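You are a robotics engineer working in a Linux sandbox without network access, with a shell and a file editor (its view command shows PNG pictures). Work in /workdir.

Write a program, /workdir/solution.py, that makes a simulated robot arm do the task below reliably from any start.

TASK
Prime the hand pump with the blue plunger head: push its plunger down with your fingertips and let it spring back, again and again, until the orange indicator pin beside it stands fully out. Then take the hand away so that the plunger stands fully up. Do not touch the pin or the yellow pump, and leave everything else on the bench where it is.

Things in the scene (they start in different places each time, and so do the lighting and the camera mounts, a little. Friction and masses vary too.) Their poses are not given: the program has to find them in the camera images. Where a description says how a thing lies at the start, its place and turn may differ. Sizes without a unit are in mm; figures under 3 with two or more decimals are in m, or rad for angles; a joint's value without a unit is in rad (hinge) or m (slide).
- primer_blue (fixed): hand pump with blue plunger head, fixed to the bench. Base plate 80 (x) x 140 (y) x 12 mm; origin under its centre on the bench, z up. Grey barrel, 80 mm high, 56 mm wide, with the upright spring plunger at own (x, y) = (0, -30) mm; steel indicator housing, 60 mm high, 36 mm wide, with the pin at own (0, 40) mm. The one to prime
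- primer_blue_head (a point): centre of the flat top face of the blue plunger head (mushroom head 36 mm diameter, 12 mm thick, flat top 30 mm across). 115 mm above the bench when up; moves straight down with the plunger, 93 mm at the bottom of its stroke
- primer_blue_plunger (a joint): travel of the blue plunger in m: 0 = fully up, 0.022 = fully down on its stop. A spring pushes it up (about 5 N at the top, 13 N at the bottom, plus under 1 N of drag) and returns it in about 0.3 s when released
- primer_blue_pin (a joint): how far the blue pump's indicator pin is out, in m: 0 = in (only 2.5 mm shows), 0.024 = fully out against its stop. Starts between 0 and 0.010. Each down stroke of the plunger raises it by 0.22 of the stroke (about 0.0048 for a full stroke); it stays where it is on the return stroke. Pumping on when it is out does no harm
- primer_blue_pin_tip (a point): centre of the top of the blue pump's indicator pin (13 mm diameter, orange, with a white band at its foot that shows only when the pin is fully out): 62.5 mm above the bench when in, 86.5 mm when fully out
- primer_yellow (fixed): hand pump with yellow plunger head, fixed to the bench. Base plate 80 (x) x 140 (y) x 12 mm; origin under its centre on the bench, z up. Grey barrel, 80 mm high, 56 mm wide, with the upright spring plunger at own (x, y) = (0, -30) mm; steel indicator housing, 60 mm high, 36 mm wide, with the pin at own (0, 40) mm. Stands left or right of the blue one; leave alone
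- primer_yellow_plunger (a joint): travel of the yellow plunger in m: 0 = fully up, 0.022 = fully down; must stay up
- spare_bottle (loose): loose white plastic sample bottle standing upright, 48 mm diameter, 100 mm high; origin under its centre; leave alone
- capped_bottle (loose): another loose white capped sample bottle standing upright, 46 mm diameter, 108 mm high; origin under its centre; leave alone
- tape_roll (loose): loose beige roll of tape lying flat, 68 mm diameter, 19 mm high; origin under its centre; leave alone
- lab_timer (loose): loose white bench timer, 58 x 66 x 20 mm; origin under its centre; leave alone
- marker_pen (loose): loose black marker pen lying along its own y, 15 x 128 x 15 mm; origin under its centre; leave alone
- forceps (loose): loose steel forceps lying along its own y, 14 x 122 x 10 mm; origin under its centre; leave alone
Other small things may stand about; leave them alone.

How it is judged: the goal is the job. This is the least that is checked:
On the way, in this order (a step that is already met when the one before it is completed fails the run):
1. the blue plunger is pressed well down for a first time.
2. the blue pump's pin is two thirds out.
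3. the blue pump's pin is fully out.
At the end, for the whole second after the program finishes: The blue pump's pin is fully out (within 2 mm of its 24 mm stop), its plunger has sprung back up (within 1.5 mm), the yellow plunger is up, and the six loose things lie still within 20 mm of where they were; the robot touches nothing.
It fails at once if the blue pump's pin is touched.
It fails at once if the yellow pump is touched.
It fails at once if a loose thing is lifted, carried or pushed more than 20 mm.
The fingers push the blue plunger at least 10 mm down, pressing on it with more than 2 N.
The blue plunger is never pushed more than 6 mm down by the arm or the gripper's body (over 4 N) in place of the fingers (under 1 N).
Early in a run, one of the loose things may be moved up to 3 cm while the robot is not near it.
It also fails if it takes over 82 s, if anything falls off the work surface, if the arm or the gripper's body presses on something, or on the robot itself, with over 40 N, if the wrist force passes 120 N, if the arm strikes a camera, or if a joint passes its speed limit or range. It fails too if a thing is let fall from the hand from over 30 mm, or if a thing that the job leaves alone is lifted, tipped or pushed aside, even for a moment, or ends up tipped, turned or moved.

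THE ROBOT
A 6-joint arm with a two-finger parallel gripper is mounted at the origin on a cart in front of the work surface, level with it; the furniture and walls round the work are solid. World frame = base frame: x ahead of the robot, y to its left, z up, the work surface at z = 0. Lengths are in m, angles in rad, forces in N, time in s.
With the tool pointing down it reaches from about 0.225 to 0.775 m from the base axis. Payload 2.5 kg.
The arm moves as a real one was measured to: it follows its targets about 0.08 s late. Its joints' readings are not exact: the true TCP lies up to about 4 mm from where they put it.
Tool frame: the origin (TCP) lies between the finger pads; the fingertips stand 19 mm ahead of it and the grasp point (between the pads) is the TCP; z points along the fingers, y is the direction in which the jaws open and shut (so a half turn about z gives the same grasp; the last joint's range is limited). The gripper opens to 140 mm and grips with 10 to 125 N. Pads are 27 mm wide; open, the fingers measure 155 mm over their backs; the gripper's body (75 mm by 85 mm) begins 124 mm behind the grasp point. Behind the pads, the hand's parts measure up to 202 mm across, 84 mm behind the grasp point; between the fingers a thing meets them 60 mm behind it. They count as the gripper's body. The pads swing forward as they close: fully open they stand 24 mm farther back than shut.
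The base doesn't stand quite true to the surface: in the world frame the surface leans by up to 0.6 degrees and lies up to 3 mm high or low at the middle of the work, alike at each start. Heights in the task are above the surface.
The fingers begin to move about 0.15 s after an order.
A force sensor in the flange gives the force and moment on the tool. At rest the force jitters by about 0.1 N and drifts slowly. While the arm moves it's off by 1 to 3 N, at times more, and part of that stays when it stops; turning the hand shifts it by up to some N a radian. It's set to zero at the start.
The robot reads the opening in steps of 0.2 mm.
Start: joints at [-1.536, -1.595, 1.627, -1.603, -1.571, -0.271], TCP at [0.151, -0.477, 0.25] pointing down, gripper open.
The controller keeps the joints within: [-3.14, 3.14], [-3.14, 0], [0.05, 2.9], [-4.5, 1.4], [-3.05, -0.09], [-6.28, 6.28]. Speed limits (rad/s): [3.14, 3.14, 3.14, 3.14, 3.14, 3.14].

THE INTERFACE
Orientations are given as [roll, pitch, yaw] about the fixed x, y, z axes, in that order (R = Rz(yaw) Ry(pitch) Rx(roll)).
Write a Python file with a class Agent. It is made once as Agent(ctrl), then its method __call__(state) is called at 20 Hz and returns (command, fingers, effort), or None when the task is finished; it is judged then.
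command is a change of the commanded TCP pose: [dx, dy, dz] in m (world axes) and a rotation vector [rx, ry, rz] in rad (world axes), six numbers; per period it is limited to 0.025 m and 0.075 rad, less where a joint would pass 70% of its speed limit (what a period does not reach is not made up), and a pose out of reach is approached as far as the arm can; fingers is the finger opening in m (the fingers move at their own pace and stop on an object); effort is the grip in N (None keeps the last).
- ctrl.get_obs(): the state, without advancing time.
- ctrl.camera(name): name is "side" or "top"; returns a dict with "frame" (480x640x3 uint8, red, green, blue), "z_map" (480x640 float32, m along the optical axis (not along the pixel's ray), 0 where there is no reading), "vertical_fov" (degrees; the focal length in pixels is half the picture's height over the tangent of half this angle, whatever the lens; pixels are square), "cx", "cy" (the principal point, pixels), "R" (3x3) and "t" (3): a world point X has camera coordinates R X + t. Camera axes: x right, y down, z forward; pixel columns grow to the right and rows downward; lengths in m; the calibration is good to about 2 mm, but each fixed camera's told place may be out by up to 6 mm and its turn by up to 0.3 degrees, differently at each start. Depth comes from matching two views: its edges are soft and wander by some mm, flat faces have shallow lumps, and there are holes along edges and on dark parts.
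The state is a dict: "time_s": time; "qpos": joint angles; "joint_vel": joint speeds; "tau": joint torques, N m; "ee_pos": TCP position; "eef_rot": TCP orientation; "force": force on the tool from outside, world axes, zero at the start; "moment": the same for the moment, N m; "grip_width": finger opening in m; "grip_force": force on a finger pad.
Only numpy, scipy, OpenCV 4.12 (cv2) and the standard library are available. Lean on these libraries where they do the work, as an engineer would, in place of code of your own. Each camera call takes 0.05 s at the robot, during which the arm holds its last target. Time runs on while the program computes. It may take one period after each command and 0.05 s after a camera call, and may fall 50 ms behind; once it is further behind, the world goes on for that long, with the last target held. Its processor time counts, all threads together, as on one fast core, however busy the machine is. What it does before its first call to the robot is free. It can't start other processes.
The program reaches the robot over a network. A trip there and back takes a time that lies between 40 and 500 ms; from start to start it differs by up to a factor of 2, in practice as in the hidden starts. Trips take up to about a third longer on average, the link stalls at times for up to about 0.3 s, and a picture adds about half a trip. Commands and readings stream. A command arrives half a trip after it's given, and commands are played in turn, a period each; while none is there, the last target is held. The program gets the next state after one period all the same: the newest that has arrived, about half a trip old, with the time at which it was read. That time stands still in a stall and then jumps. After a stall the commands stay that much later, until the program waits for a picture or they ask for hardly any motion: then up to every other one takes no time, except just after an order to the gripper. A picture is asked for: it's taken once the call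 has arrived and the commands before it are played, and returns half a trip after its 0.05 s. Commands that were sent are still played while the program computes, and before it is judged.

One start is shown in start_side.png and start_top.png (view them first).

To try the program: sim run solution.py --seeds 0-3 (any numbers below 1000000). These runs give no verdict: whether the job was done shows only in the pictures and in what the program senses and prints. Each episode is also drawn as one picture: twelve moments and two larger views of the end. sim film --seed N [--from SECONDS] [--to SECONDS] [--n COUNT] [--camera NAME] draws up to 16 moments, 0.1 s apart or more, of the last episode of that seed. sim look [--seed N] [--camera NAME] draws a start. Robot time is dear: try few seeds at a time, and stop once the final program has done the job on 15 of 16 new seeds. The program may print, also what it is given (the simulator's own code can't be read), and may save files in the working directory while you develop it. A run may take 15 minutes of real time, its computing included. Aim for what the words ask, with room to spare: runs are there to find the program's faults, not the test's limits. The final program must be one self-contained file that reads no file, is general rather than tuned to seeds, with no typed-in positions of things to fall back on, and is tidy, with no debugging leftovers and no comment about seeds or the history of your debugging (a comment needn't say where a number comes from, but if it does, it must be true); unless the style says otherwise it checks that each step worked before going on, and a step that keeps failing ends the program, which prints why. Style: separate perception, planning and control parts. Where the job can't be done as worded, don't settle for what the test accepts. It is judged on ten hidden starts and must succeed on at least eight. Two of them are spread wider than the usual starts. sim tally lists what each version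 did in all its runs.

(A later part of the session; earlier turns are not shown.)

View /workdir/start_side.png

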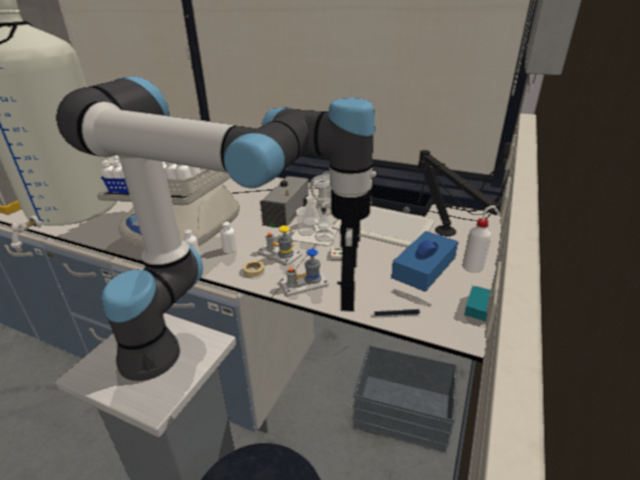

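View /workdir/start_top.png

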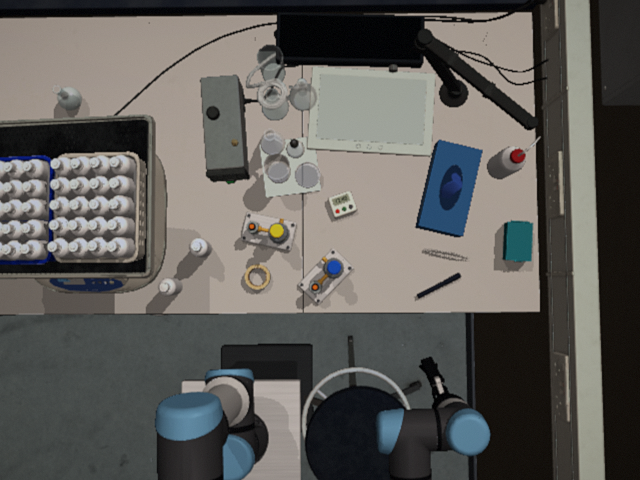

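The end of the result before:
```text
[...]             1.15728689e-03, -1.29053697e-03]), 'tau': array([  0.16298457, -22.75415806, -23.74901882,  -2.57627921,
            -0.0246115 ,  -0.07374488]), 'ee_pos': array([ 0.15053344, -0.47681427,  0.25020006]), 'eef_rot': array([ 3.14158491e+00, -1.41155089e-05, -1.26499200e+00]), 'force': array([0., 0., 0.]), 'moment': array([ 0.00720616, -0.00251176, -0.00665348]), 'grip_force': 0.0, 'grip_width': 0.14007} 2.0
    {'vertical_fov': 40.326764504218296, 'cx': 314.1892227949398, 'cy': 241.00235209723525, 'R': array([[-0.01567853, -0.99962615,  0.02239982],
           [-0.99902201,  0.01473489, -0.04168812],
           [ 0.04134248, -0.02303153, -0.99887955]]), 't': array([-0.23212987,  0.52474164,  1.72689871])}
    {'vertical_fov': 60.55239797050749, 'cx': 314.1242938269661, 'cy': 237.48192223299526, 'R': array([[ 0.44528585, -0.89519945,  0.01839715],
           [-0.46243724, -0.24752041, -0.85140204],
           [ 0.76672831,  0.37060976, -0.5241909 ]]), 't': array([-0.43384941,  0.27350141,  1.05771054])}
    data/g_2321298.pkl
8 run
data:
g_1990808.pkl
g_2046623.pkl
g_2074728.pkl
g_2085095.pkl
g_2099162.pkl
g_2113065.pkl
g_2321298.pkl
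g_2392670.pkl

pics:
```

```bash
cd /workdir; cat > v.py <<'E'
import numpy as np,pickle,glob,cv2
def cloud(c):
    f=240/np.tan(np.radians(c['vertical_fov'])/2)
    v,u=np.mgrid[:480,:640]; z=c['z_map']
    P=np.stack([(u-c['cx'])/f*z,(v-c['cy'])/f*z,z],-1)
    return (P-c['t'])@c['R']
def proj(c,X):
    f=240/np.tan(np.radians(c['vertical_fov'])/2)
    p=np.asarray(X)@c['R'].T+c['t']; return np.stack([p[...,0]/p[...,2]*f+c['cx'],p[...,1]/p[...,2]*f+c['cy']],-1)
E
python3 - <<'E'
from v import *
fs=sorted(glob.glob('data/g_*'))
T=[];S=[];D=[]
for f in fs:
    d=pickle.load(open(f,'rb'))
    T.append(cv2.resize(d['top'][0]['frame'][150:330,150:450,::-1],None,fx=2,fy=2,interpolation=cv2.INTER_CUBIC))
    S.append(cv2.resize(d['side'][0]['frame'][200:320,200:400,::-1],None,fx=3,fy=3,interpolation=cv2.INTER_CUBIC))
    z=cloud(d['top'][0])[...,2]
    im=cv2.applyColorMap(np.clip((z+.01)/.14*255,0,255).astype(np.uint8),cv2.COLORMAP_TURBO); im[d['top'][0]['z_map']==0]=0
    D.append(cv2.resize(im[150:330,150:450],None,fx=2,fy=2,interpolation=cv2.INTER_NEAREST))
cv2.imwrite('pics/a.png',np.vstack([np.hstack([T[i],D[i],S[i]]) for i in range(4)]))
cv2.imwrite('pics/b.png',np.vstack([np.hstack([T[i],D[i],S[i]]) for i in range(4,8)]))
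E
```

View /workdir/pics/a.png

View /workdir/pics/b.png

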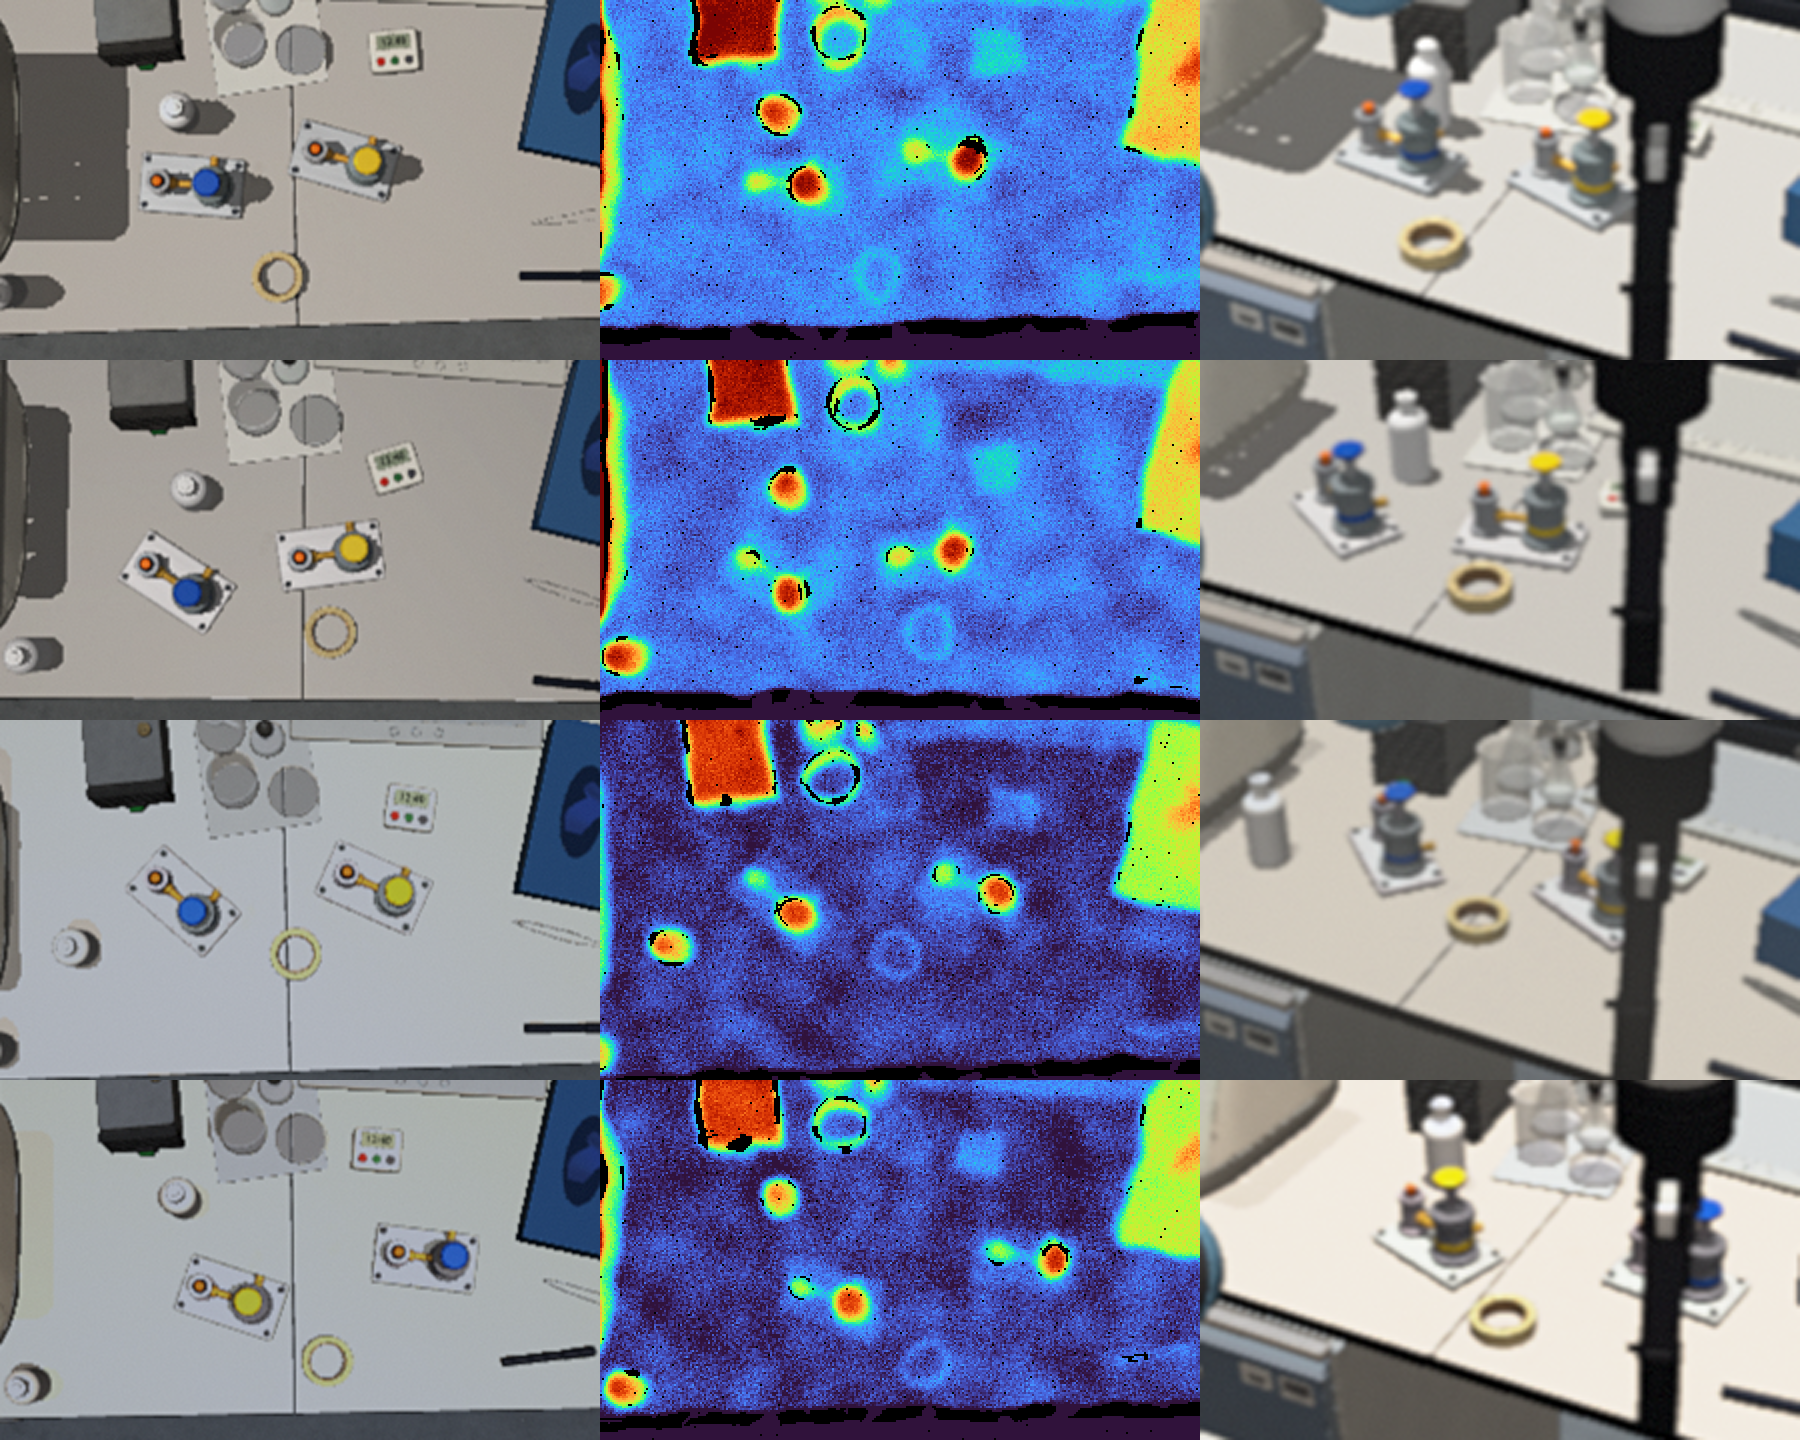

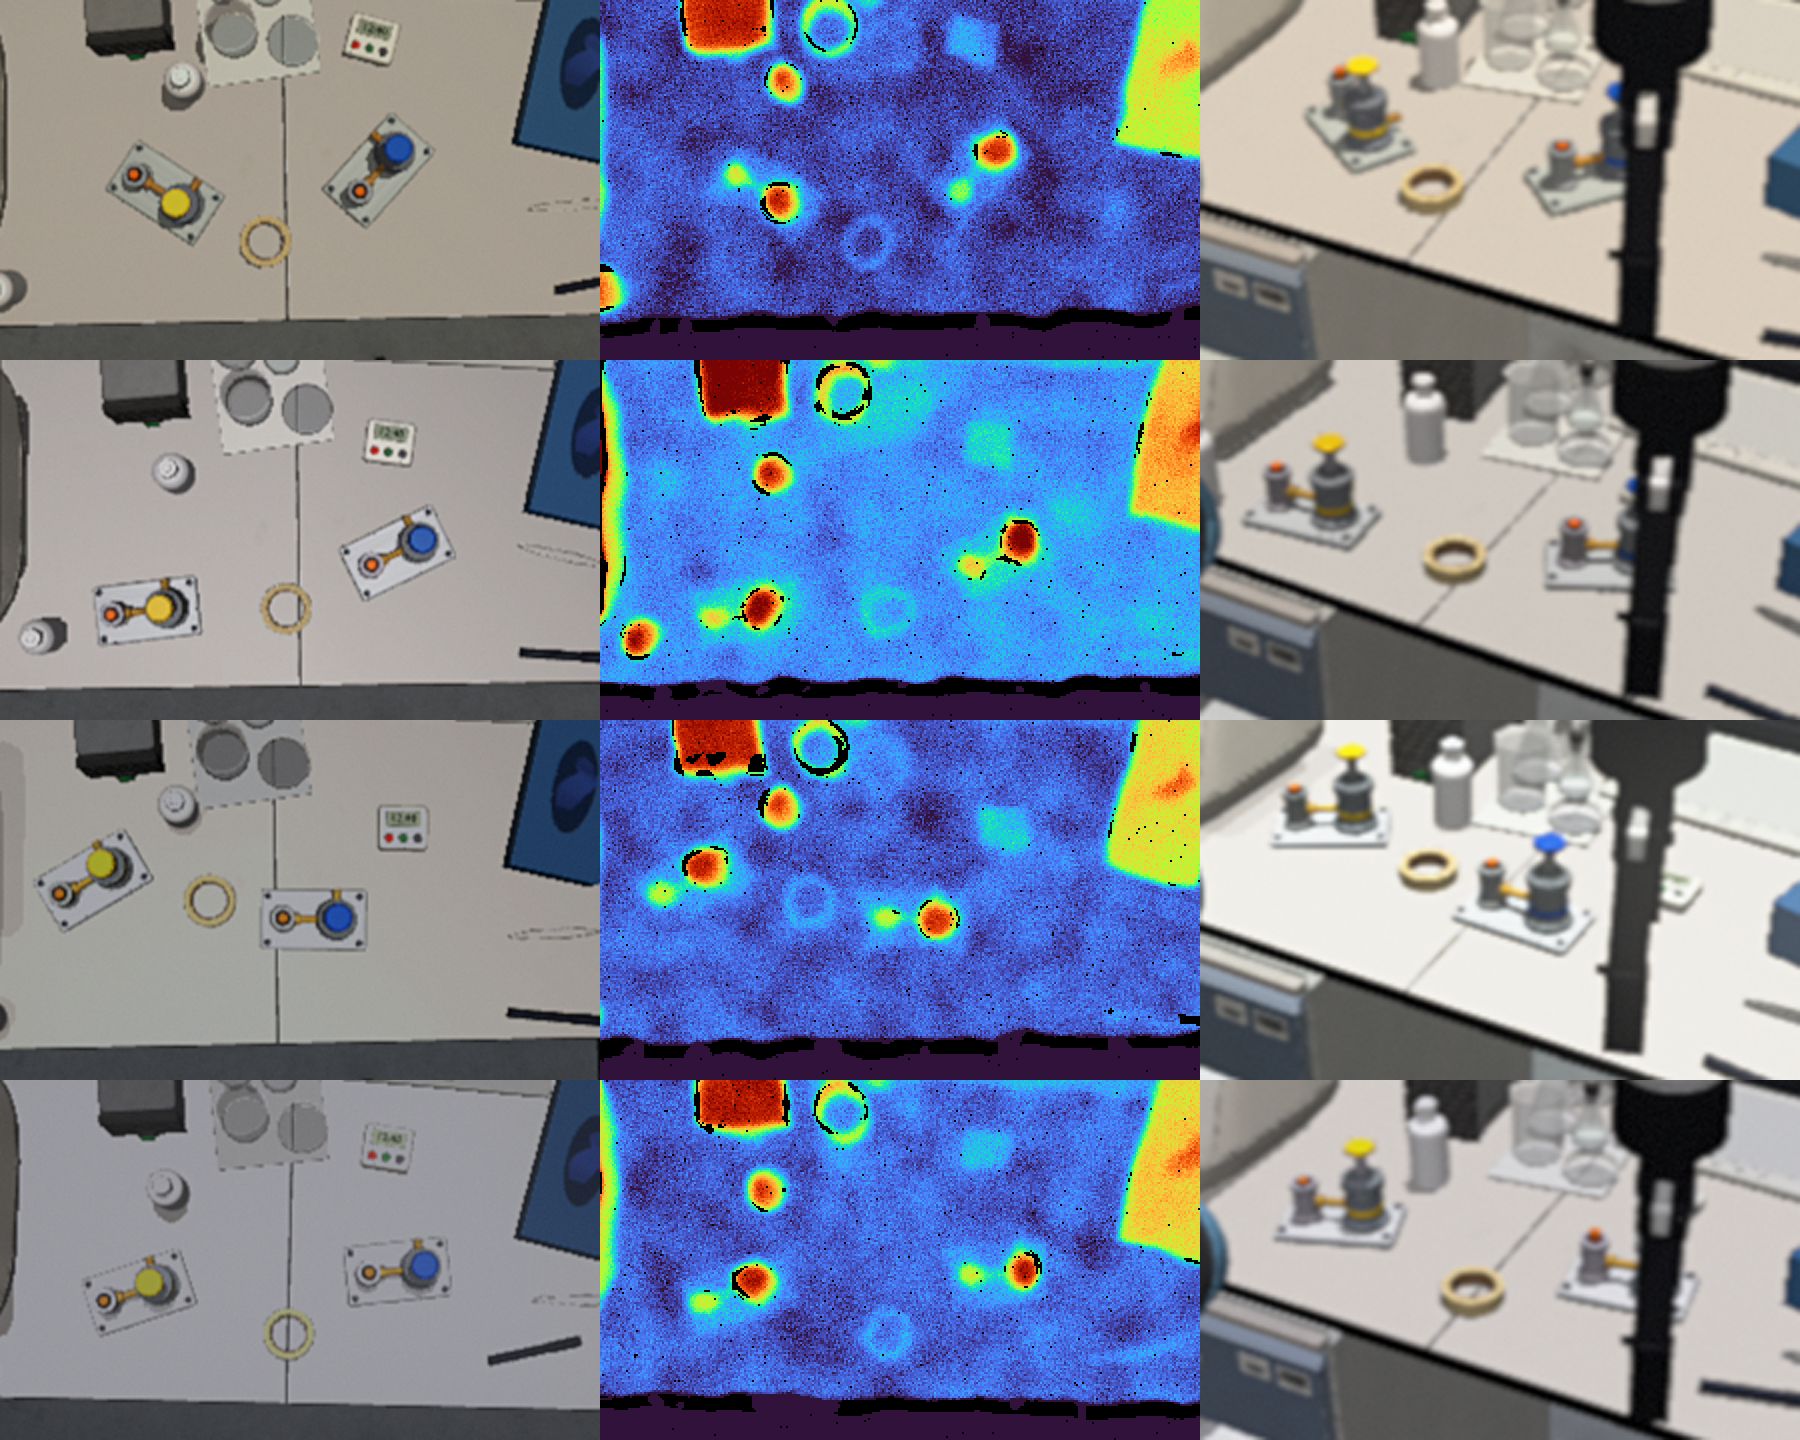

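```bash
cd /workdir; python3 - <<'E'
from v import *
np.set_printoptions(precision=4,suppress=True,linewidth=150)
def hit(c,uv,z):
    f=240/np.tan(np.radians(c['vertical_fov'])/2)
    d=np.array([(uv[0]-c['cx'])/f,(uv[1]-c['cy'])/f,1])@c['R']; o=-c['t']@c['R']
    return o+d*(z-o[2])/d[2]
for f in sorted(glob.glob('data/g_*')):
    d=pickle.load(open(f,'rb')); print(f)
    for n in ('top','side'):
        c=d[n][0]; P=cloud(c); hsv=cv2.cvtColor(c['frame'],cv2.COLOR_RGB2HSV)
        ok=(c['z_map']>0)&(abs(P[...,2])<.03)&(abs(P[...,0]-.55)<.15)&(abs(P[...,1]+.15)<.25)
        print(' ',n,-c['t']@c['R'],'bench',np.median(P[ok][:,2]))
        for nm,m in (('blue',cv2.inRange(hsv,(100,130,60),(125,255,255))),('or',cv2.inRange(hsv,(3,130,90),(15,255,255)))):
            k,l,s,ce=cv2.connectedComponentsWithStats(m)
            for i in range(1,k):
                q=(l==i)&(c['z_map']>0)
                if s[i,4]<(20 if nm=='blue' else 4) or not q.any(): continue
                p=np.median(P[q],0)
                if p[0]<.3 or p[2]<0 or p[1]>.2: continue
                print('    ',nm,s[i,2:],p,hit(c,ce[i],.115 if nm=='blue' else .067),np.median(hsv[l==i],0))
E
```

```text
data/g_1990808.pkl
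  top [ 0.4343 -0.2164  1.7843] bench 0.012437431650847501
     blue [  62   96 3670] [ 0.663  -0.554   0.0786] [ 0.6584 -0.5473  0.115 ] [106. 159. 118.]
     blue [ 13  13 144] [ 0.5274 -0.0589  0.1179] [ 0.5278 -0.0583  0.115 ] [111. 195. 173.]
     or [ 5  5 23] [ 0.571  -0.1973  0.0701] [ 0.5716 -0.1972  0.067 ] [ 11. 223. 174.]
     or [ 5  5 22] [0.5348 0.0114 0.0692] [0.5354 0.0121 0.067 ] [ 12.  220.5 177. ]
  side [-0.4703 -0.6937  0.8192] bench 0.011357868893639758
     blue [10  6 44] [ 0.527  -0.0515  0.1152] [ 0.5289 -0.0499  0.115 ] [110.  201.5 204. ]
     blue [  65   60 2299] [ 0.6044 -0.5579  0.0762] [ 0.5484 -0.5642  0.115 ] [105. 144. 162.]
     or [ 4  4 12] [0.5347 0.018  0.0709] [0.5395 0.0215 0.067 ] [ 10.  168.  198.5]
     or [3 3 8] [ 0.5711 -0.1911  0.0677] [ 0.5719 -0.191   0.067 ] [  9.5 167.  185.5]
data/g_2046623.pkl
  top [ 0.4481 -0.1982  1.7598] bench 0.010852330086482174
     blue [  65   97 3730] [ 0.6596 -0.5567  0.075 ] [ 0.6554 -0.5486  0.115 ] [106. 160. 109.]
     blue [ 14  13 154] [ 0.4746 -0.0245  0.1089] [ 0.4745 -0.0251  0.115 ] [110. 204. 159.]
     or [ 5  5 23] [ 0.5218 -0.1639  0.0754] [ 0.5224 -0.1641  0.067 ] [ 11. 218. 179.]
     or [ 5  6 25] [0.5137 0.0365 0.0616] [0.513  0.0356 0.067 ] [ 11. 212. 196.]
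  side [-0.4931 -0.6937  0.801 ] bench 1.5123137163237746e-05
     blue [  63   57 2216] [ 0.6015 -0.5615  0.0632] [ 0.5238 -0.5705  0.115 ] [105. 145. 142.]
     blue [ 9  5 37] [ 0.4698 -0.0218  0.1037] [ 0.4563 -0.031   0.115 ] [110. 205. 193.]
     or [3 4 8] [0.5108 0.0396 0.0567] [0.4991 0.0312 0.067 ] [ 10.5 179.5 178. ]
     or [ 3  4 10] [ 0.5213 -0.1587  0.056 ] [ 0.5092 -0.1659  0.067 ] [ 10. 179. 174.]
data/g_2074728.pkl
  top [ 0.4501 -0.2107  1.7519] bench -0.0011232176511939433
     blue [  62   97 3717] [ 0.6498 -0.5563  0.0631] [ 0.6449 -0.5461  0.115 ] [107. 174. 110.]
     blue [ 14  14 155] [ 0.5355 -0.0532  0.1033] [ 0.5365 -0.0529  0.115 ] [109. 200. 186.]
     or [5 2 5] [ 0.5911 -0.2497  0.0537] [ 0.5891 -0.2493  0.067 ] [ 13. 184. 108.]
     or [4 4 6] [0.5906 0.0035 0.0501] [0.5879 0.001  0.067 ] [ 14.  212.  117.5]
  side [-0.4864 -0.6874  0.8247] bench -0.0015830692206166789
     blue [10  7 47] [ 0.5439 -0.0496  0.1018] [ 0.5367 -0.059   0.115 ] [110. 178. 182.]
     blue [  61   43 1175] [ 0.6479 -0.5598  0.0632] [ 0.5744 -0.5685  0.115 ] [106. 136. 150.]
     or [3 4 9] [ 0.5921 -0.2482  0.0572] [ 0.5887 -0.2518  0.067 ] [ 10. 152. 175.]
data/g_2085095.pkl
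  top [ 0.4246 -0.2105  1.7821] bench -0.001391153533166201
     blue [  62   94 3563] [ 0.6555 -0.5584  0.0645] [ 0.6499 -0.5485  0.115 ] [108. 177. 111.]
     blue [ 14  14 151] [ 0.5307 -0.3792  0.1039] [ 0.5323 -0.3784  0.115 ] [110. 198. 187.]
     or [3 4 5] [ 0.5463 -0.3059  0.0599] [ 0.5456 -0.3071  0.067 ] [ 13. 219. 114.]
     or [3 4 4] [ 0.5059 -0.042   0.053 ] [ 0.5053 -0.0439  0.067 ] [ 14.  218.5 107.5]
  side [-0.4645 -0.6988  0.81  ] bench 0.006476889396604479
     blue [  66   59 2319] [ 0.6074 -0.5628  0.071 ] [ 0.545  -0.5703  0.115 ] [105. 152. 161.]
     blue [ 8  7 45] [ 0.5149 -0.3897  0.1268] [ 0.534  -0.3789  0.115 ] [110. 202. 212.]
     or [3 3 8] [ 0.5065 -0.0411  0.0651] [ 0.5066 -0.0427  0.067 ] [ 11.  157.5 179. ]
data/g_2099162.pkl
  top [ 0.4479 -0.2089  1.7553] bench 0.0013950409382198078
     blue [  63   97 3687] [ 0.6516 -0.5477  0.0656] [ 0.6487 -0.5398  0.115 ] [105. 154. 105.]
     blue [ 14  15 159] [ 0.5469 -0.3073  0.106 ] [ 0.5469 -0.3062  0.115 ] [110. 205. 159.]
     or [ 5  6 22] [0.5236 0.0337 0.0699] [0.5236 0.0333 0.067 ] [ 11.  227.  181.5]
     or [ 6  5 23] [ 0.4964 -0.2601  0.054 ] [ 0.496 -0.259  0.067] [ 11. 223. 177.]
  side [-0.4754 -0.6886  0.8241] bench 0.001697800546808136
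     blue [  63   58 2208] [ 0.6101 -0.5685  0.0667] [ 0.5388 -0.5756  0.115 ] [104. 138. 141.]
     or [ 4  4 12] [0.5326 0.0214 0.0611] [0.5268 0.0164 0.067 ] [ 10.5 165.5 167. ]
     or [4 3 9] [ 0.506  -0.2701  0.0566] [ 0.4944 -0.2756  0.067 ] [  9. 165. 192.]
data/g_2113065.pkl
  top [ 0.4495 -0.2168  1.7791] bench 0.01696924147768357
     blue [  64   96 3661] [ 0.656  -0.5614  0.0854] [ 0.6539 -0.5557  0.115 ] [106. 163. 110.]
     blue [ 14  14 148] [ 0.5208 -0.3356  0.1279] [ 0.521  -0.3361  0.115 ] [110.  179.5 170.5]
     or [ 5  5 22] [ 0.4902 -0.2716  0.0789] [ 0.4908 -0.2722  0.067 ] [ 11. 207. 188.]
     or [ 6  5 23] [0.4296 0.0673 0.0735] [0.4297 0.0695 0.067 ] [ 10. 214. 179.]
  side [-0.4934 -0.6961  0.816 ] bench 0.002733822269099689
     blue [  65   58 2206] [ 0.613  -0.5653  0.0685] [ 0.5412 -0.5734  0.115 ] [105. 143. 140.]
     or [3 3 8] [0.434  0.0791 0.0578] [0.429  0.0698 0.067 ] [ 10.  178.5 193.5]
     or [ 4  3 10] [ 0.4949 -0.2666  0.0616] [ 0.4885 -0.2703  0.067 ] [  8.  166.  201.5]
data/g_2321298.pkl
  top [ 0.4492 -0.2     1.752 ] bench 0.006752855771390544
     blue [  63   97 3610] [ 0.6616 -0.5569  0.0724] [ 0.6582 -0.548   0.115 ] [107. 172.  98.]
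     blue [ 14  14 159] [ 0.4993 -0.2483  0.1062] [ 0.4986 -0.2483  0.115 ] [111. 207. 165.]
     or [ 4  5 11] [0.5372 0.1111 0.0638] [0.5367 0.11   0.067 ] [ 15. 217. 129.]
  side [-0.4913 -0.7127  0.7953] bench 0.004987586548702682
     blue [ 9  6 40] [ 0.4929 -0.2443  0.1143] [ 0.4909 -0.2445  0.115 ] [110.  189.  237.5]
     blue [11  8 57] [ 0.6593 -0.5555  0.0948] [ 0.6274 -0.5597  0.115 ] [112. 132. 196.]
     or [3 2 6] [0.5314 0.1158 0.0618] [0.5252 0.109  0.067 ] [ 12.  164.5 188.5]
     or [3 3 7] [ 0.4947 -0.1734  0.0643] [ 0.4933 -0.1758  0.067 ] [ 11. 179. 217.]
data/g_2392670.pkl
  top [ 0.4324 -0.2292  1.7829] bench 0.007272330594724889
     blue [  64   95 3428] [ 0.6608 -0.5614  0.0771] [ 0.6563 -0.5541  0.115 ] [108. 141.  96.]
     blue [ 13  13 140] [ 0.516  -0.3483  0.111 ] [ 0.518  -0.3491  0.115 ] [111. 172. 159.]
  side [-0.4901 -0.6987  0.8252] bench 0.005561266708632008
     blue [  66   58 2254] [ 0.6155 -0.5628  0.0708] [ 0.5499 -0.5697  0.115 ] [106. 155. 145.]
     or [3 2 4] [0.4716 0.0764 0.0643] [0.4683 0.0735 0.067 ] [ 11.5 164.5 178.5]
     or [3 3 9] [ 0.5213 -0.2689  0.0631] [ 0.5185 -0.2705  0.067 ] [ 11. 176. 167.]
```

```bash
cd /workdir; cat > probe.py <<'E'
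import numpy as np, pickle, cv2
def hit(c,uv,z):
    f=240/np.tan(np.radians(c['vertical_fov'])/2)
    d=np.array([(uv[0]-c['cx'])/f,(uv[1]-c['cy'])/f,1])@c['R']; o=-c['t']@c['R']
    return o+d*(z-o[2])/d[2]
class Agent:
    def __init__(s, ctrl):
        s.c=ctrl; s.g=s.run(); s.log=[]; s.pics={}
    def __call__(s, st):
        s.st=st; s.log.append(st)
        c=next(s.g,None)
        if c is None:
            pickle.dump((s.log,s.pics),open('data/p_%d.pkl'%int(abs(s.pics['top'][0]['t'][0])*1e7),'wb')); return None
        return c,0.0,60
    def mv(s,p,v,dy=0):
        d=np.array(p)-s.p; n=max(1,int(np.linalg.norm(d)/v/.05),int(abs(dy)/.04))
        for i in range(n): yield np.r_[d/n,0,0,dy/n]
        s.p=np.array(p)
    def w(s,t):
        for i in range(int(t/.05)): yield np.zeros(6)
    def pic(s,k,n='side'):
        c=s.c.camera(n); s.pics[k]=(c,s.c.get_obs())
    def run(s):
        s.p=s.st['ee_pos'].copy()
        s.pic('top','top'); s.pic('s0'); c=s.pics['top'][0]
        m=cv2.inRange(cv2.cvtColor(c['frame'],cv2.COLOR_RGB2HSV),(100,130,60),(125,255,255))
        k,l,st,ce=cv2.connectedComponentsWithStats(m)
        i=[i for i in range(1,k) if 120<st[i,4]<190 and max(st[i,2:4])<17][0]
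        h=hit(c,ce[i],.115); print(h)
        yield from s.mv([h[0],h[1],.25],.2,.52+1.265); yield from s.w(.8); s.pic('s1'); s.pic('t1','top')
        yield from s.mv([h[0],h[1],.16],.1); yield from s.w(.8); s.pic('s2')
        yield from s.mv([h[0],h[1],.145],.05); yield from s.w(.8); s.pic('s3')
        f0=s.st['force'][2]
        while s.st['force'][2]-f0<16 and s.p[2]>.10:
            yield from s.mv(s.p-[0,0,.0003 if s.st['force'][2]-f0<10 else .00007],1)
        s.pic('s4')
        yield from s.mv([h[0],h[1],.145],.03); yield from s.w(.5)
        for i in range(6):
            yield from s.mv([h[0],h[1],.118],.04); yield from s.w(.2)
            yield from s.mv([h[0],h[1],.145],.05); yield from s.w(.3); s.pic('k%d'%i)
        yield from s.mv([h[0],h[1],.25],.1); yield from s.w(.8); s.pic('s5')
        print(s.st['qpos'],s.st['grip_width'],s.st['grip_force'])
E
sim run probe.py --seeds 3-4; ls pics data
```

```text
seed 3: ran (31.2 s, 0.05 s of it while the program computed)
  peaks (forces smoothed over 0.04 s; joint_speed as a share of its limit): {'wrist_N': 21.5, 'joint_speed': 0.17}
  printed:
    [ 0.52096937 -0.33609786  0.115     ]
    [-0.790812 -1.300908  1.295172 -1.565052 -1.5708   -1.31082 ] 0.0 0.0
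seed 4: ran (33.61 s)
  peaks (forces smoothed over 0.04 s; joint_speed as a share of its limit): {'wrist_N': 22.71, 'joint_speed': 0.15}
  printed:
    [ 0.53653241 -0.05286082  0.115     ]
    [-0.349392 -1.49922   1.529952 -1.601544 -1.5708   -0.869388] 0.0 0.0
seed 3 drawn, picture: /workdir/pics/film_10_3.png
seed 4 drawn, picture: /workdir/pics/film_10_4.png
2 run
data:
g_1990808.pkl
g_2046623.pkl
g_2074728.pkl
g_2085095.pkl
g_2099162.pkl
g_2113065.pkl
g_2321298.pkl
g_2392670.pkl
p_2074728.pkl
p_2113065.pkl

pics:
a.png
b.png
film_10_3.png
film_10_4.png
```

```bash
cd /workdir; python3 - <<'E'
from v import *
np.set_printoptions(precision=4,suppress=True,linewidth=150)
rows=[]
for f in sorted(glob.glob('data/p_*')):
    log,pics=pickle.load(open(f,'rb')); print(f)
    t3=pics['s3'][1]['time_s']; t4=pics['k0'][1]['time_s']
    for s in [s for s in log if t3-.3<s['time_s']<t4][::3]: print('%.2f %.1f'%(s['time_s'],s['ee_pos'][2]*1e3),s['force'].round(1),s['moment'].round(3),s['grip_width'],s['grip_force'])
    r=[]
    h=pics['s2'][1]['ee_pos'].copy();h[2]=.115
    for k in ('s1','s2','s3','s4','k5','s5'):
        c,st=pics[k]; u,v=proj(c,h).astype(int)
        im=cv2.resize(c['frame'][v-45:v+35,u-35:u+25,::-1],None,fx=5,fy=5,interpolation=cv2.INTER_NEAREST)
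        q=(proj(c,st['ee_pos']-[0,0,.019])-[u-35,v-45]+.5)*5
        cv2.circle(im,tuple(q.astype(int).tolist()),2,(0,0,255),-1)
        r.append(im)
    rows.append(np.hstack(r))
cv2.imwrite('pics/a.png',np.vstack(rows))
E
```

View /workdir/pics/a.png

View /workdir/pics/film_10_4.png

```text
data/p_2074728.pkl
8.22 145.0 [7.1 0.4 0.1] [-0.011 -0.23   0.075] 0.0 0.0
8.32 145.0 [7.2 0.2 0.2] [-0.014 -0.215  0.086] 0.0 0.0
8.51 144.5 [ 7.2  0.4 -0.2] [-0.01  -0.226  0.079] 0.0 0.0
8.67 143.6 [ 7.4 -0.3  0.1] [-0.026 -0.228  0.082] 0.0 0.0
8.82 142.7 [ 7.1 -0.6 -0.1] [-0.042 -0.222  0.073] 0.0 0.0
8.97 141.7 [ 7.1 -0.8  0.2] [-0.029 -0.217  0.08 ] 0.0 0.0
9.11 140.9 [ 7.2 -0.6  0.5] [-0.038 -0.216  0.074] 0.0 0.0
9.26 140.1 [ 6.9 -0.4  0.8] [-0.028 -0.214  0.067] 0.0 0.0
9.41 139.2 [ 6.7 -0.1  0.6] [-0.03  -0.204  0.069] 0.0 0.0
9.57 138.2 [ 6.9 -0.8  0.9] [-0.04  -0.205  0.072] 0.0 0.0
9.71 137.4 [ 7.2 -0.8  0.7] [-0.035 -0.219  0.085] 0.0 0.0
9.88 136.4 [ 6.9 -0.5  0.5] [-0.031 -0.215  0.084] 0.0 0.0
10.02 135.6 [ 5.4 -0.1  4.7] [0.107 0.411 0.069] -0.0 2.260616107178066
10.17 134.9 [5.  0.1 5.3] [0.126 0.505 0.062] -0.0 2.4720282391899673
10.31 134.1 [4.8 0.2 5.6] [0.129 0.557 0.052] -0.0 2.61788972413342
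10.47 133.1 [4.1 0.1 6.2] [0.147 0.632 0.061] -0.0 2.7819727578753373
10.62 132.2 [4.1 0.3 6.4] [0.164 0.702 0.064] -0.0 2.9457731742513715
10.76 131.4 [3.8 0.4 6.5] [0.176 0.754 0.058] -0.0 3.0841343504653196
10.93 130.4 [3.7 0.8 6.6] [0.194 0.806 0.065] -0.0 3.2566739624417096
11.06 129.7 [3.7 1.  7.2] [0.195 0.855 0.065] -0.0 3.394939086683735
11.20 128.8 [3.5 0.8 7.2] [0.199 0.908 0.059] -0.0 3.541827837434539
11.35 127.9 [3.  0.7 7.6] [0.214 0.969 0.054] -0.0 3.6974532495150925
11.52 126.9 [3.2 1.2 8. ] [0.228 1.041 0.049] -0.0 3.8703530379279982
11.67 126.1 [3.3 1.4 8. ] [0.237 1.083 0.055] -0.0 4.025913758305251
11.82 125.2 [3.4 0.7 8.5] [0.245 1.13  0.053] -0.0 4.181607550344779
11.97 124.3 [2.9 0.7 9.1] [0.258 1.206 0.063] -0.0 4.337146635152749
12.12 123.4 [2.9 1.1 9. ] [0.259 1.256 0.066] -0.0 4.501519304467365
12.26 122.6 [3.1 1.7 9.4] [0.275 1.303 0.054] -0.0 4.640081036704942
12.42 121.6 [2.4 1.2 9.9] [0.288 1.372 0.062] -0.0 4.804343124051229
12.57 120.8 [ 2.2  1.1 10.2] [0.294 1.443 0.062] -0.0 4.952404613504768
12.72 119.9 [ 1.9  1.3 10.7] [0.296 1.491 0.067] -0.0 5.107292943721404
12.85 119.1 [ 1.9  0.9 11. ] [0.3   1.54  0.055] -0.0 5.245667229755782
13.03 118.4 [ 1.6  0.9 11.3] [0.317 1.588 0.052] -0.0 5.354881667008158
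13.18 118.2 [ 1.6  0.9 10.9] [0.317 1.605 0.053] -0.0 5.390794606282725
13.32 118.0 [ 1.5  1.2 11.7] [0.313 1.617 0.059] -0.0 5.4270970510697225
13.46 117.8 [ 1.6  1.3 11.4] [0.318 1.638 0.055] -0.0 5.45954448505654
13.60 117.6 [ 1.5  1.3 11.7] [0.317 1.648 0.057] -0.0 5.4939708601887105
13.78 117.4 [ 1.5  1.4 11.5] [0.32  1.668 0.054] -0.0 5.536414319212781
13.92 117.2 [ 1.6  1.3 11.8] [0.332 1.671 0.068] -0.0 5.5705482121993555
14.07 117.0 [ 2.   1.3 11.7] [0.325 1.676 0.067] -0.0 5.608921681850916
14.22 116.8 [ 1.5  1.3 11.7] [0.343 1.697 0.06 ] -0.0 5.639686245121993
14.38 116.6 [ 1.6  1.4 11.8] [0.346 1.712 0.064] -0.0 5.677771870614379
14.52 116.4 [ 1.5  1.4 12.1] [0.337 1.721 0.055] -0.0 5.712126997386804
14.66 116.2 [ 1.6  1.4 12.2] [0.334 1.733 0.054] -0.0 5.746440050279489
14.81 116.0 [ 1.5  1.3 12.2] [0.334 1.746 0.061] -0.0 5.782767056662124
14.97 115.8 [ 1.5  1.3 12.2] [0.345 1.76  0.07 ] -0.0 5.821156566307764
15.11 115.6 [ 1.4  0.9 11.9] [0.333 1.782 0.059] -0.0 5.855508825552533
15.26 115.4 [ 1.7  0.8 12. ] [0.343 1.773 0.071] -0.0 5.8918744199036155
15.43 115.1 [ 1.4  1.2 12.4] [0.333 1.81  0.067] -0.0 5.93260454130359
15.53 115.0 [ 1.3  0.9 12.1] [0.346 1.814 0.056] -0.0 5.958392822358292
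15.71 114.8 [ 1.2  0.8 12.5] [0.331 1.829 0.062] -0.0 6.001093378145015
15.87 114.5 [ 1.2  0.8 12.8] [0.335 1.845 0.053] -0.0 6.039394955514581
15.98 114.4 [ 1.1  1.  12.7] [0.348 1.86  0.054] -0.0 6.068156357432599
16.17 114.1 [ 0.8  1.  13. ] [0.341 1.872 0.068] -0.0 6.107407198433066
16.28 114.0 [ 0.8  0.9 12.6] [0.342 1.902 0.058] -0.0 6.1423671076772735
16.47 113.7 [ 0.5  0.7 13.1] [0.341 1.91  0.05 ] -0.0 6.186877817090135
16.61 113.6 [-0.1  1.2 14.8] [0.424 2.192 0.052] -0.0 7.170630090404302
17.10 113.5 [-3.   1.8 20.7] [0.656 3.169 0.058] -0.0 10.27662871114444
17.24 113.5 [-0.4  1.3 14.6] [0.493 2.406 0.05 ] -0.0 7.097076017089421
17.37 116.2 [ 1.7  1.2 10.4] [0.322 1.589 0.054] 0.0 5.084033418024774
17.54 120.5 [2.7 1.2 8.5] [0.263 1.276 0.063] 0.0 4.320506909134565
17.68 124.6 [4.1 0.7 7.3] [0.231 1.053 0.064] 0.0 3.6100623371021356
17.85 129.7 [4.  0.7 5.5] [0.173 0.74  0.058] 0.0 2.7379131425186642
17.98 133.2 [4.9 0.4 4. ] [0.139 0.505 0.058] 0.0 2.091417208794155
18.15 138.5 [ 7.3 -0.3  0.2] [-0.029 -0.208  0.066] 0.0 0.0
18.29 142.8 [ 6.6 -0.6 -1.2] [-0.02  -0.216  0.07 ] 0.0 0.0
18.43 145.0 [ 7.2 -0.6 -0.3] [-0.026 -0.232  0.073] 0.0 0.0
18.60 145.0 [ 7.2 -0.6 -0.4] [-0.033 -0.23   0.075] 0.0 0.0
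18.75 145.0 [ 7.1 -0.9 -0.2] [-0.028 -0.229  0.082] 0.0 0.0
18.88 143.6 [ 6.7 -1.3  0.7] [-0.044 -0.216  0.076] 0.0 0.0
19.04 137.2 [ 6.6 -0.6  0.5] [-0.037 -0.198  0.077] 0.0 0.0
19.20 130.9 [4.  0.1 6.7] [0.188 0.789 0.06 ] -0.0 3.300550448930153
19.31 126.5 [3.5 0.2 8.1] [0.228 1.09  0.067] -0.0 4.076852397993207
19.50 119.2 [ 3.3  0.5 10.4] [0.18  1.065 0.065] 0.0 5.267002101536491
19.63 118.6 [ 2.5  1.  11.1] [0.279 1.413 0.063] -0.0 5.326373861316824
19.77 122.4 [3.  0.5 7.5] [0.193 0.925 0.059] -0.0 3.913207614677958
19.91 129.4 [4.2 0.5 5.7] [0.163 0.692 0.054] -0.0 2.686201709366287
20.09 138.6 [ 6.8 -0.6 -0.3] [-0.02  -0.215  0.084] 0.0 0.0
data/p_2113065.pkl
6.92 145.0 [-2.6 -0.4 -0.2] [-0.026  0.038  0.003] 0.0 0.0
7.32 145.0 [-2.7 -0.2 -0.3] [-0.023  0.041  0.011] 0.0 0.0
7.51 144.7 [-2.8 -0.6 -0.6] [-0.019  0.034  0.01 ] 0.0 0.0
7.67 143.9 [-2.5 -0.5  0. ] [-0.014  0.041  0.002] 0.0 0.0
7.82 143.1 [-2.5 -0.6 -0.1] [-0.016  0.044 -0.002] 0.0 0.0
7.97 142.1 [-2.4 -0.2 -0.7] [-0.022  0.039  0.009] 0.0 0.0
8.11 141.3 [-2.4 -0.8  0. ] [-0.024  0.034  0.007] 0.0 0.0
8.28 140.3 [-2.5 -0.4 -0.4] [-0.023  0.035  0.004] 0.0 0.0
8.43 139.4 [-2.4 -1.2 -0.4] [-0.024  0.038 -0.007] 0.0 0.0
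8.58 138.5 [-2.5 -0.6 -0.8] [-0.009  0.044  0.008] 0.0 0.0
8.72 137.7 [-3.  -0.3 -0.8] [-0.007  0.046  0.001] 0.0 0.0
8.88 136.7 [-2.9 -0.6 -0.8] [-0.02  0.04  0.01] 0.0 0.0
9.03 136.1 [-4.   1.1  4. ] [ 0.428  0.587 -0.011] 0.0 2.3812080071544983
9.18 135.2 [-4.4  0.9  4.3] [ 0.466  0.622 -0.01 ] 0.0 2.538737281753356
9.33 134.4 [-4.8  1.   5. ] [ 0.485  0.68  -0.001] 0.0 2.691745457794923
9.48 133.5 [-5.   0.9  5.4] [ 0.504  0.719 -0.013] 0.0 2.8451851514728332
9.62 132.7 [-4.7  1.4  5.6] [ 0.55   0.762 -0.009] 0.0 2.990005487883991
9.78 131.8 [-4.9  1.2  6.1] [ 0.569  0.807 -0.006] 0.0 3.14350548630955
9.92 131.0 [-5.   1.3  6.3] [ 0.598  0.856 -0.011] 0.0 3.288400394640121
10.08 130.0 [-5.2  1.6  6.3] [ 0.633  0.899 -0.008] 0.0 3.4591375242871436
10.23 129.1 [-5.2  1.   6.9] [ 0.663  0.946 -0.016] 0.0 3.6124363085309596
10.38 128.2 [-5.7  1.4  7. ] [ 0.689  0.999 -0.014] 0.0 3.765846202022658
10.53 127.3 [-5.7  1.7  7.6] [ 0.724  1.038 -0.012] 0.0 3.919608779697228
10.68 126.5 [-5.9  1.7  7.4] [ 0.748  1.077 -0.012] 0.0 4.064616970390489
10.83 125.6 [-6.  2.  8.] [ 0.788  1.138 -0.008] 0.0 4.226773719183257
10.98 124.7 [-5.8  1.9  8.4] [ 0.816  1.18  -0.013] 0.0 4.380484335360961
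11.08 124.1 [-5.6  2.2  8.2] [ 0.832  1.207 -0.021] 0.0 4.482796400916413
11.28 123.0 [-6.2  2.   8.6] [ 0.864  1.268 -0.02 ] 0.0 4.674227349860303
11.43 122.1 [-6.3  2.2  8.9] [ 0.904  1.312 -0.02 ] 0.0 4.832818375161878
11.57 121.3 [-6.8  2.4  9.2] [ 0.936  1.352 -0.012] 0.0 4.9780980656032625
11.73 120.4 [-6.7  2.4  9.3] [ 0.96   1.41  -0.016] 0.0 5.140304160504456
11.88 119.5 [-6.6  2.5 10. ] [ 0.997  1.458 -0.013] 0.0 5.294326206512778
12.00 118.8 [-6.5  2.7 10. ] [ 1.009  1.492 -0.016] 0.0 5.413750178631744
12.18 117.7 [-7.1  2.6 10.6] [ 1.057  1.547 -0.023] 0.0 5.612619970761443
12.30 117.2 [-6.9  2.6 10.6] [ 1.063  1.549 -0.019] 0.0 5.679626515775453
12.48 116.9 [-7.   2.7 10.7] [ 1.087  1.583 -0.016] 0.0 5.723300120807835
12.63 116.7 [-7.   2.8 10.7] [ 1.086  1.599 -0.029] 0.0 5.759115002510953
12.78 116.5 [-6.9  2.7 10.8] [ 1.094  1.616 -0.014] 0.0 5.792933738011925
12.92 116.3 [-6.8  3.  10.9] [ 1.107  1.62  -0.027] 0.0 5.826949963484367
13.08 116.1 [-7.3  2.9 10.8] [ 1.114  1.638 -0.021] 0.0 5.8667404183142935
13.23 115.9 [-7.3  2.7 10.8] [ 1.123  1.652 -0.012] 0.0 5.9026617464769515
13.37 115.7 [-7.4  3.1 10.9] [ 1.123  1.654 -0.013] 0.0 5.934092627940117
13.53 115.5 [-7.1  3.  10.9] [ 1.136  1.67  -0.028] 0.0 5.970609783908003
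13.68 115.3 [-7.1  3.  11.3] [ 1.147  1.676 -0.021] 0.0 6.00846032397385
13.81 115.1 [-7.6  2.9 11.4] [ 1.151  1.688 -0.018] 0.0 6.038419739634264
13.98 114.9 [-7.6  3.2 11.3] [ 1.163  1.711 -0.012] 0.0 6.0801880549115594
14.13 114.7 [-7.5  3.3 11.4] [ 1.171  1.707 -0.013] 0.0 6.116281922586495
14.26 114.5 [-7.6  3.4 11.5] [ 1.173  1.725 -0.011] 0.0 6.1462525493698195
14.41 114.4 [-7.7  3.7 13. ] [ 1.33   1.895 -0.012] 0.0 6.959453600866254
14.58 114.3 [-8.8  4.6 15.8] [ 1.599  2.222 -0.011] 0.0 8.306027756636354
14.93 114.3 [-10.    5.5  18.7] [ 1.895  2.603 -0.016] 0.0 9.720269646082897
15.14 115.2 [-7.4  3.  10.3] [ 1.141  1.689 -0.013] 0.0 5.4835964840094675
15.28 115.3 [-6.7  2.2  9.4] [ 0.904  1.381 -0.009] 0.0 5.419686871100566
15.45 119.8 [-6.4  1.7  8.3] [ 0.89   1.329 -0.018] 0.0 4.567357431660639
15.61 124.6 [-5.6  2.   6.6] [ 0.739  1.071 -0.011] 0.0 3.7397378908735845
15.75 128.8 [-4.   1.1  5.2] [ 0.597  0.844 -0.015] 0.0 3.0017765044158295
15.91 133.5 [-3.9  0.6  3.4] [ 0.435  0.609 -0.001] 0.0 2.178077582240139
16.05 137.7 [-2.8 -1.  -1.7] [-0.024  0.039 -0.003] 0.0 0.0
16.20 142.1 [-2.6 -0.7 -0.7] [-0.028  0.036  0.007] 0.0 0.0
16.36 145.0 [-2.7 -0.9 -0.5] [-0.019  0.033  0.004] 0.0 0.0
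16.50 145.0 [-2.7 -0.8 -0.5] [-0.022  0.042  0.01 ] 0.0 0.0
16.66 144.2 [-3.  -1.   0.3] [-0.033  0.035  0.   ] 0.0 0.0
16.78 139.2 [-2.8 -0.8 -0.7] [-0.024  0.05   0.005] 0.0 0.0
16.93 133.4 [-4.8  2.1  5.9] [ 0.547  0.743 -0.014] 0.0 2.99787237383498
17.08 127.3 [-4.9  2.2  8.3] [ 0.742  1.064 -0.012] 0.0 4.049431236144301
17.26 120.3 [-5.8  2.   9. ] [ 0.895  1.319 -0.014] 0.0 5.260837054975127
17.38 118.8 [-6.4  2.2 10.6] [ 0.9    1.326 -0.015] 0.0 5.405995360451925
17.56 124.3 [-5.4  1.5  6.5] [ 0.628  0.933 -0.016] 0.0 3.7088162869986263
17.68 130.9 [-3.7  0.9  4.9] [ 0.465  0.656 -0.02 ] 0.0 2.5559377819467954
17.85 139.0 [-3.   0.6 -0.7] [-0.016  0.041  0.006] 0.0 0.0
18.01 145.0 [-2.6 -0.7 -0.4] [-0.024  0.043  0.001] 0.0 0.0
```

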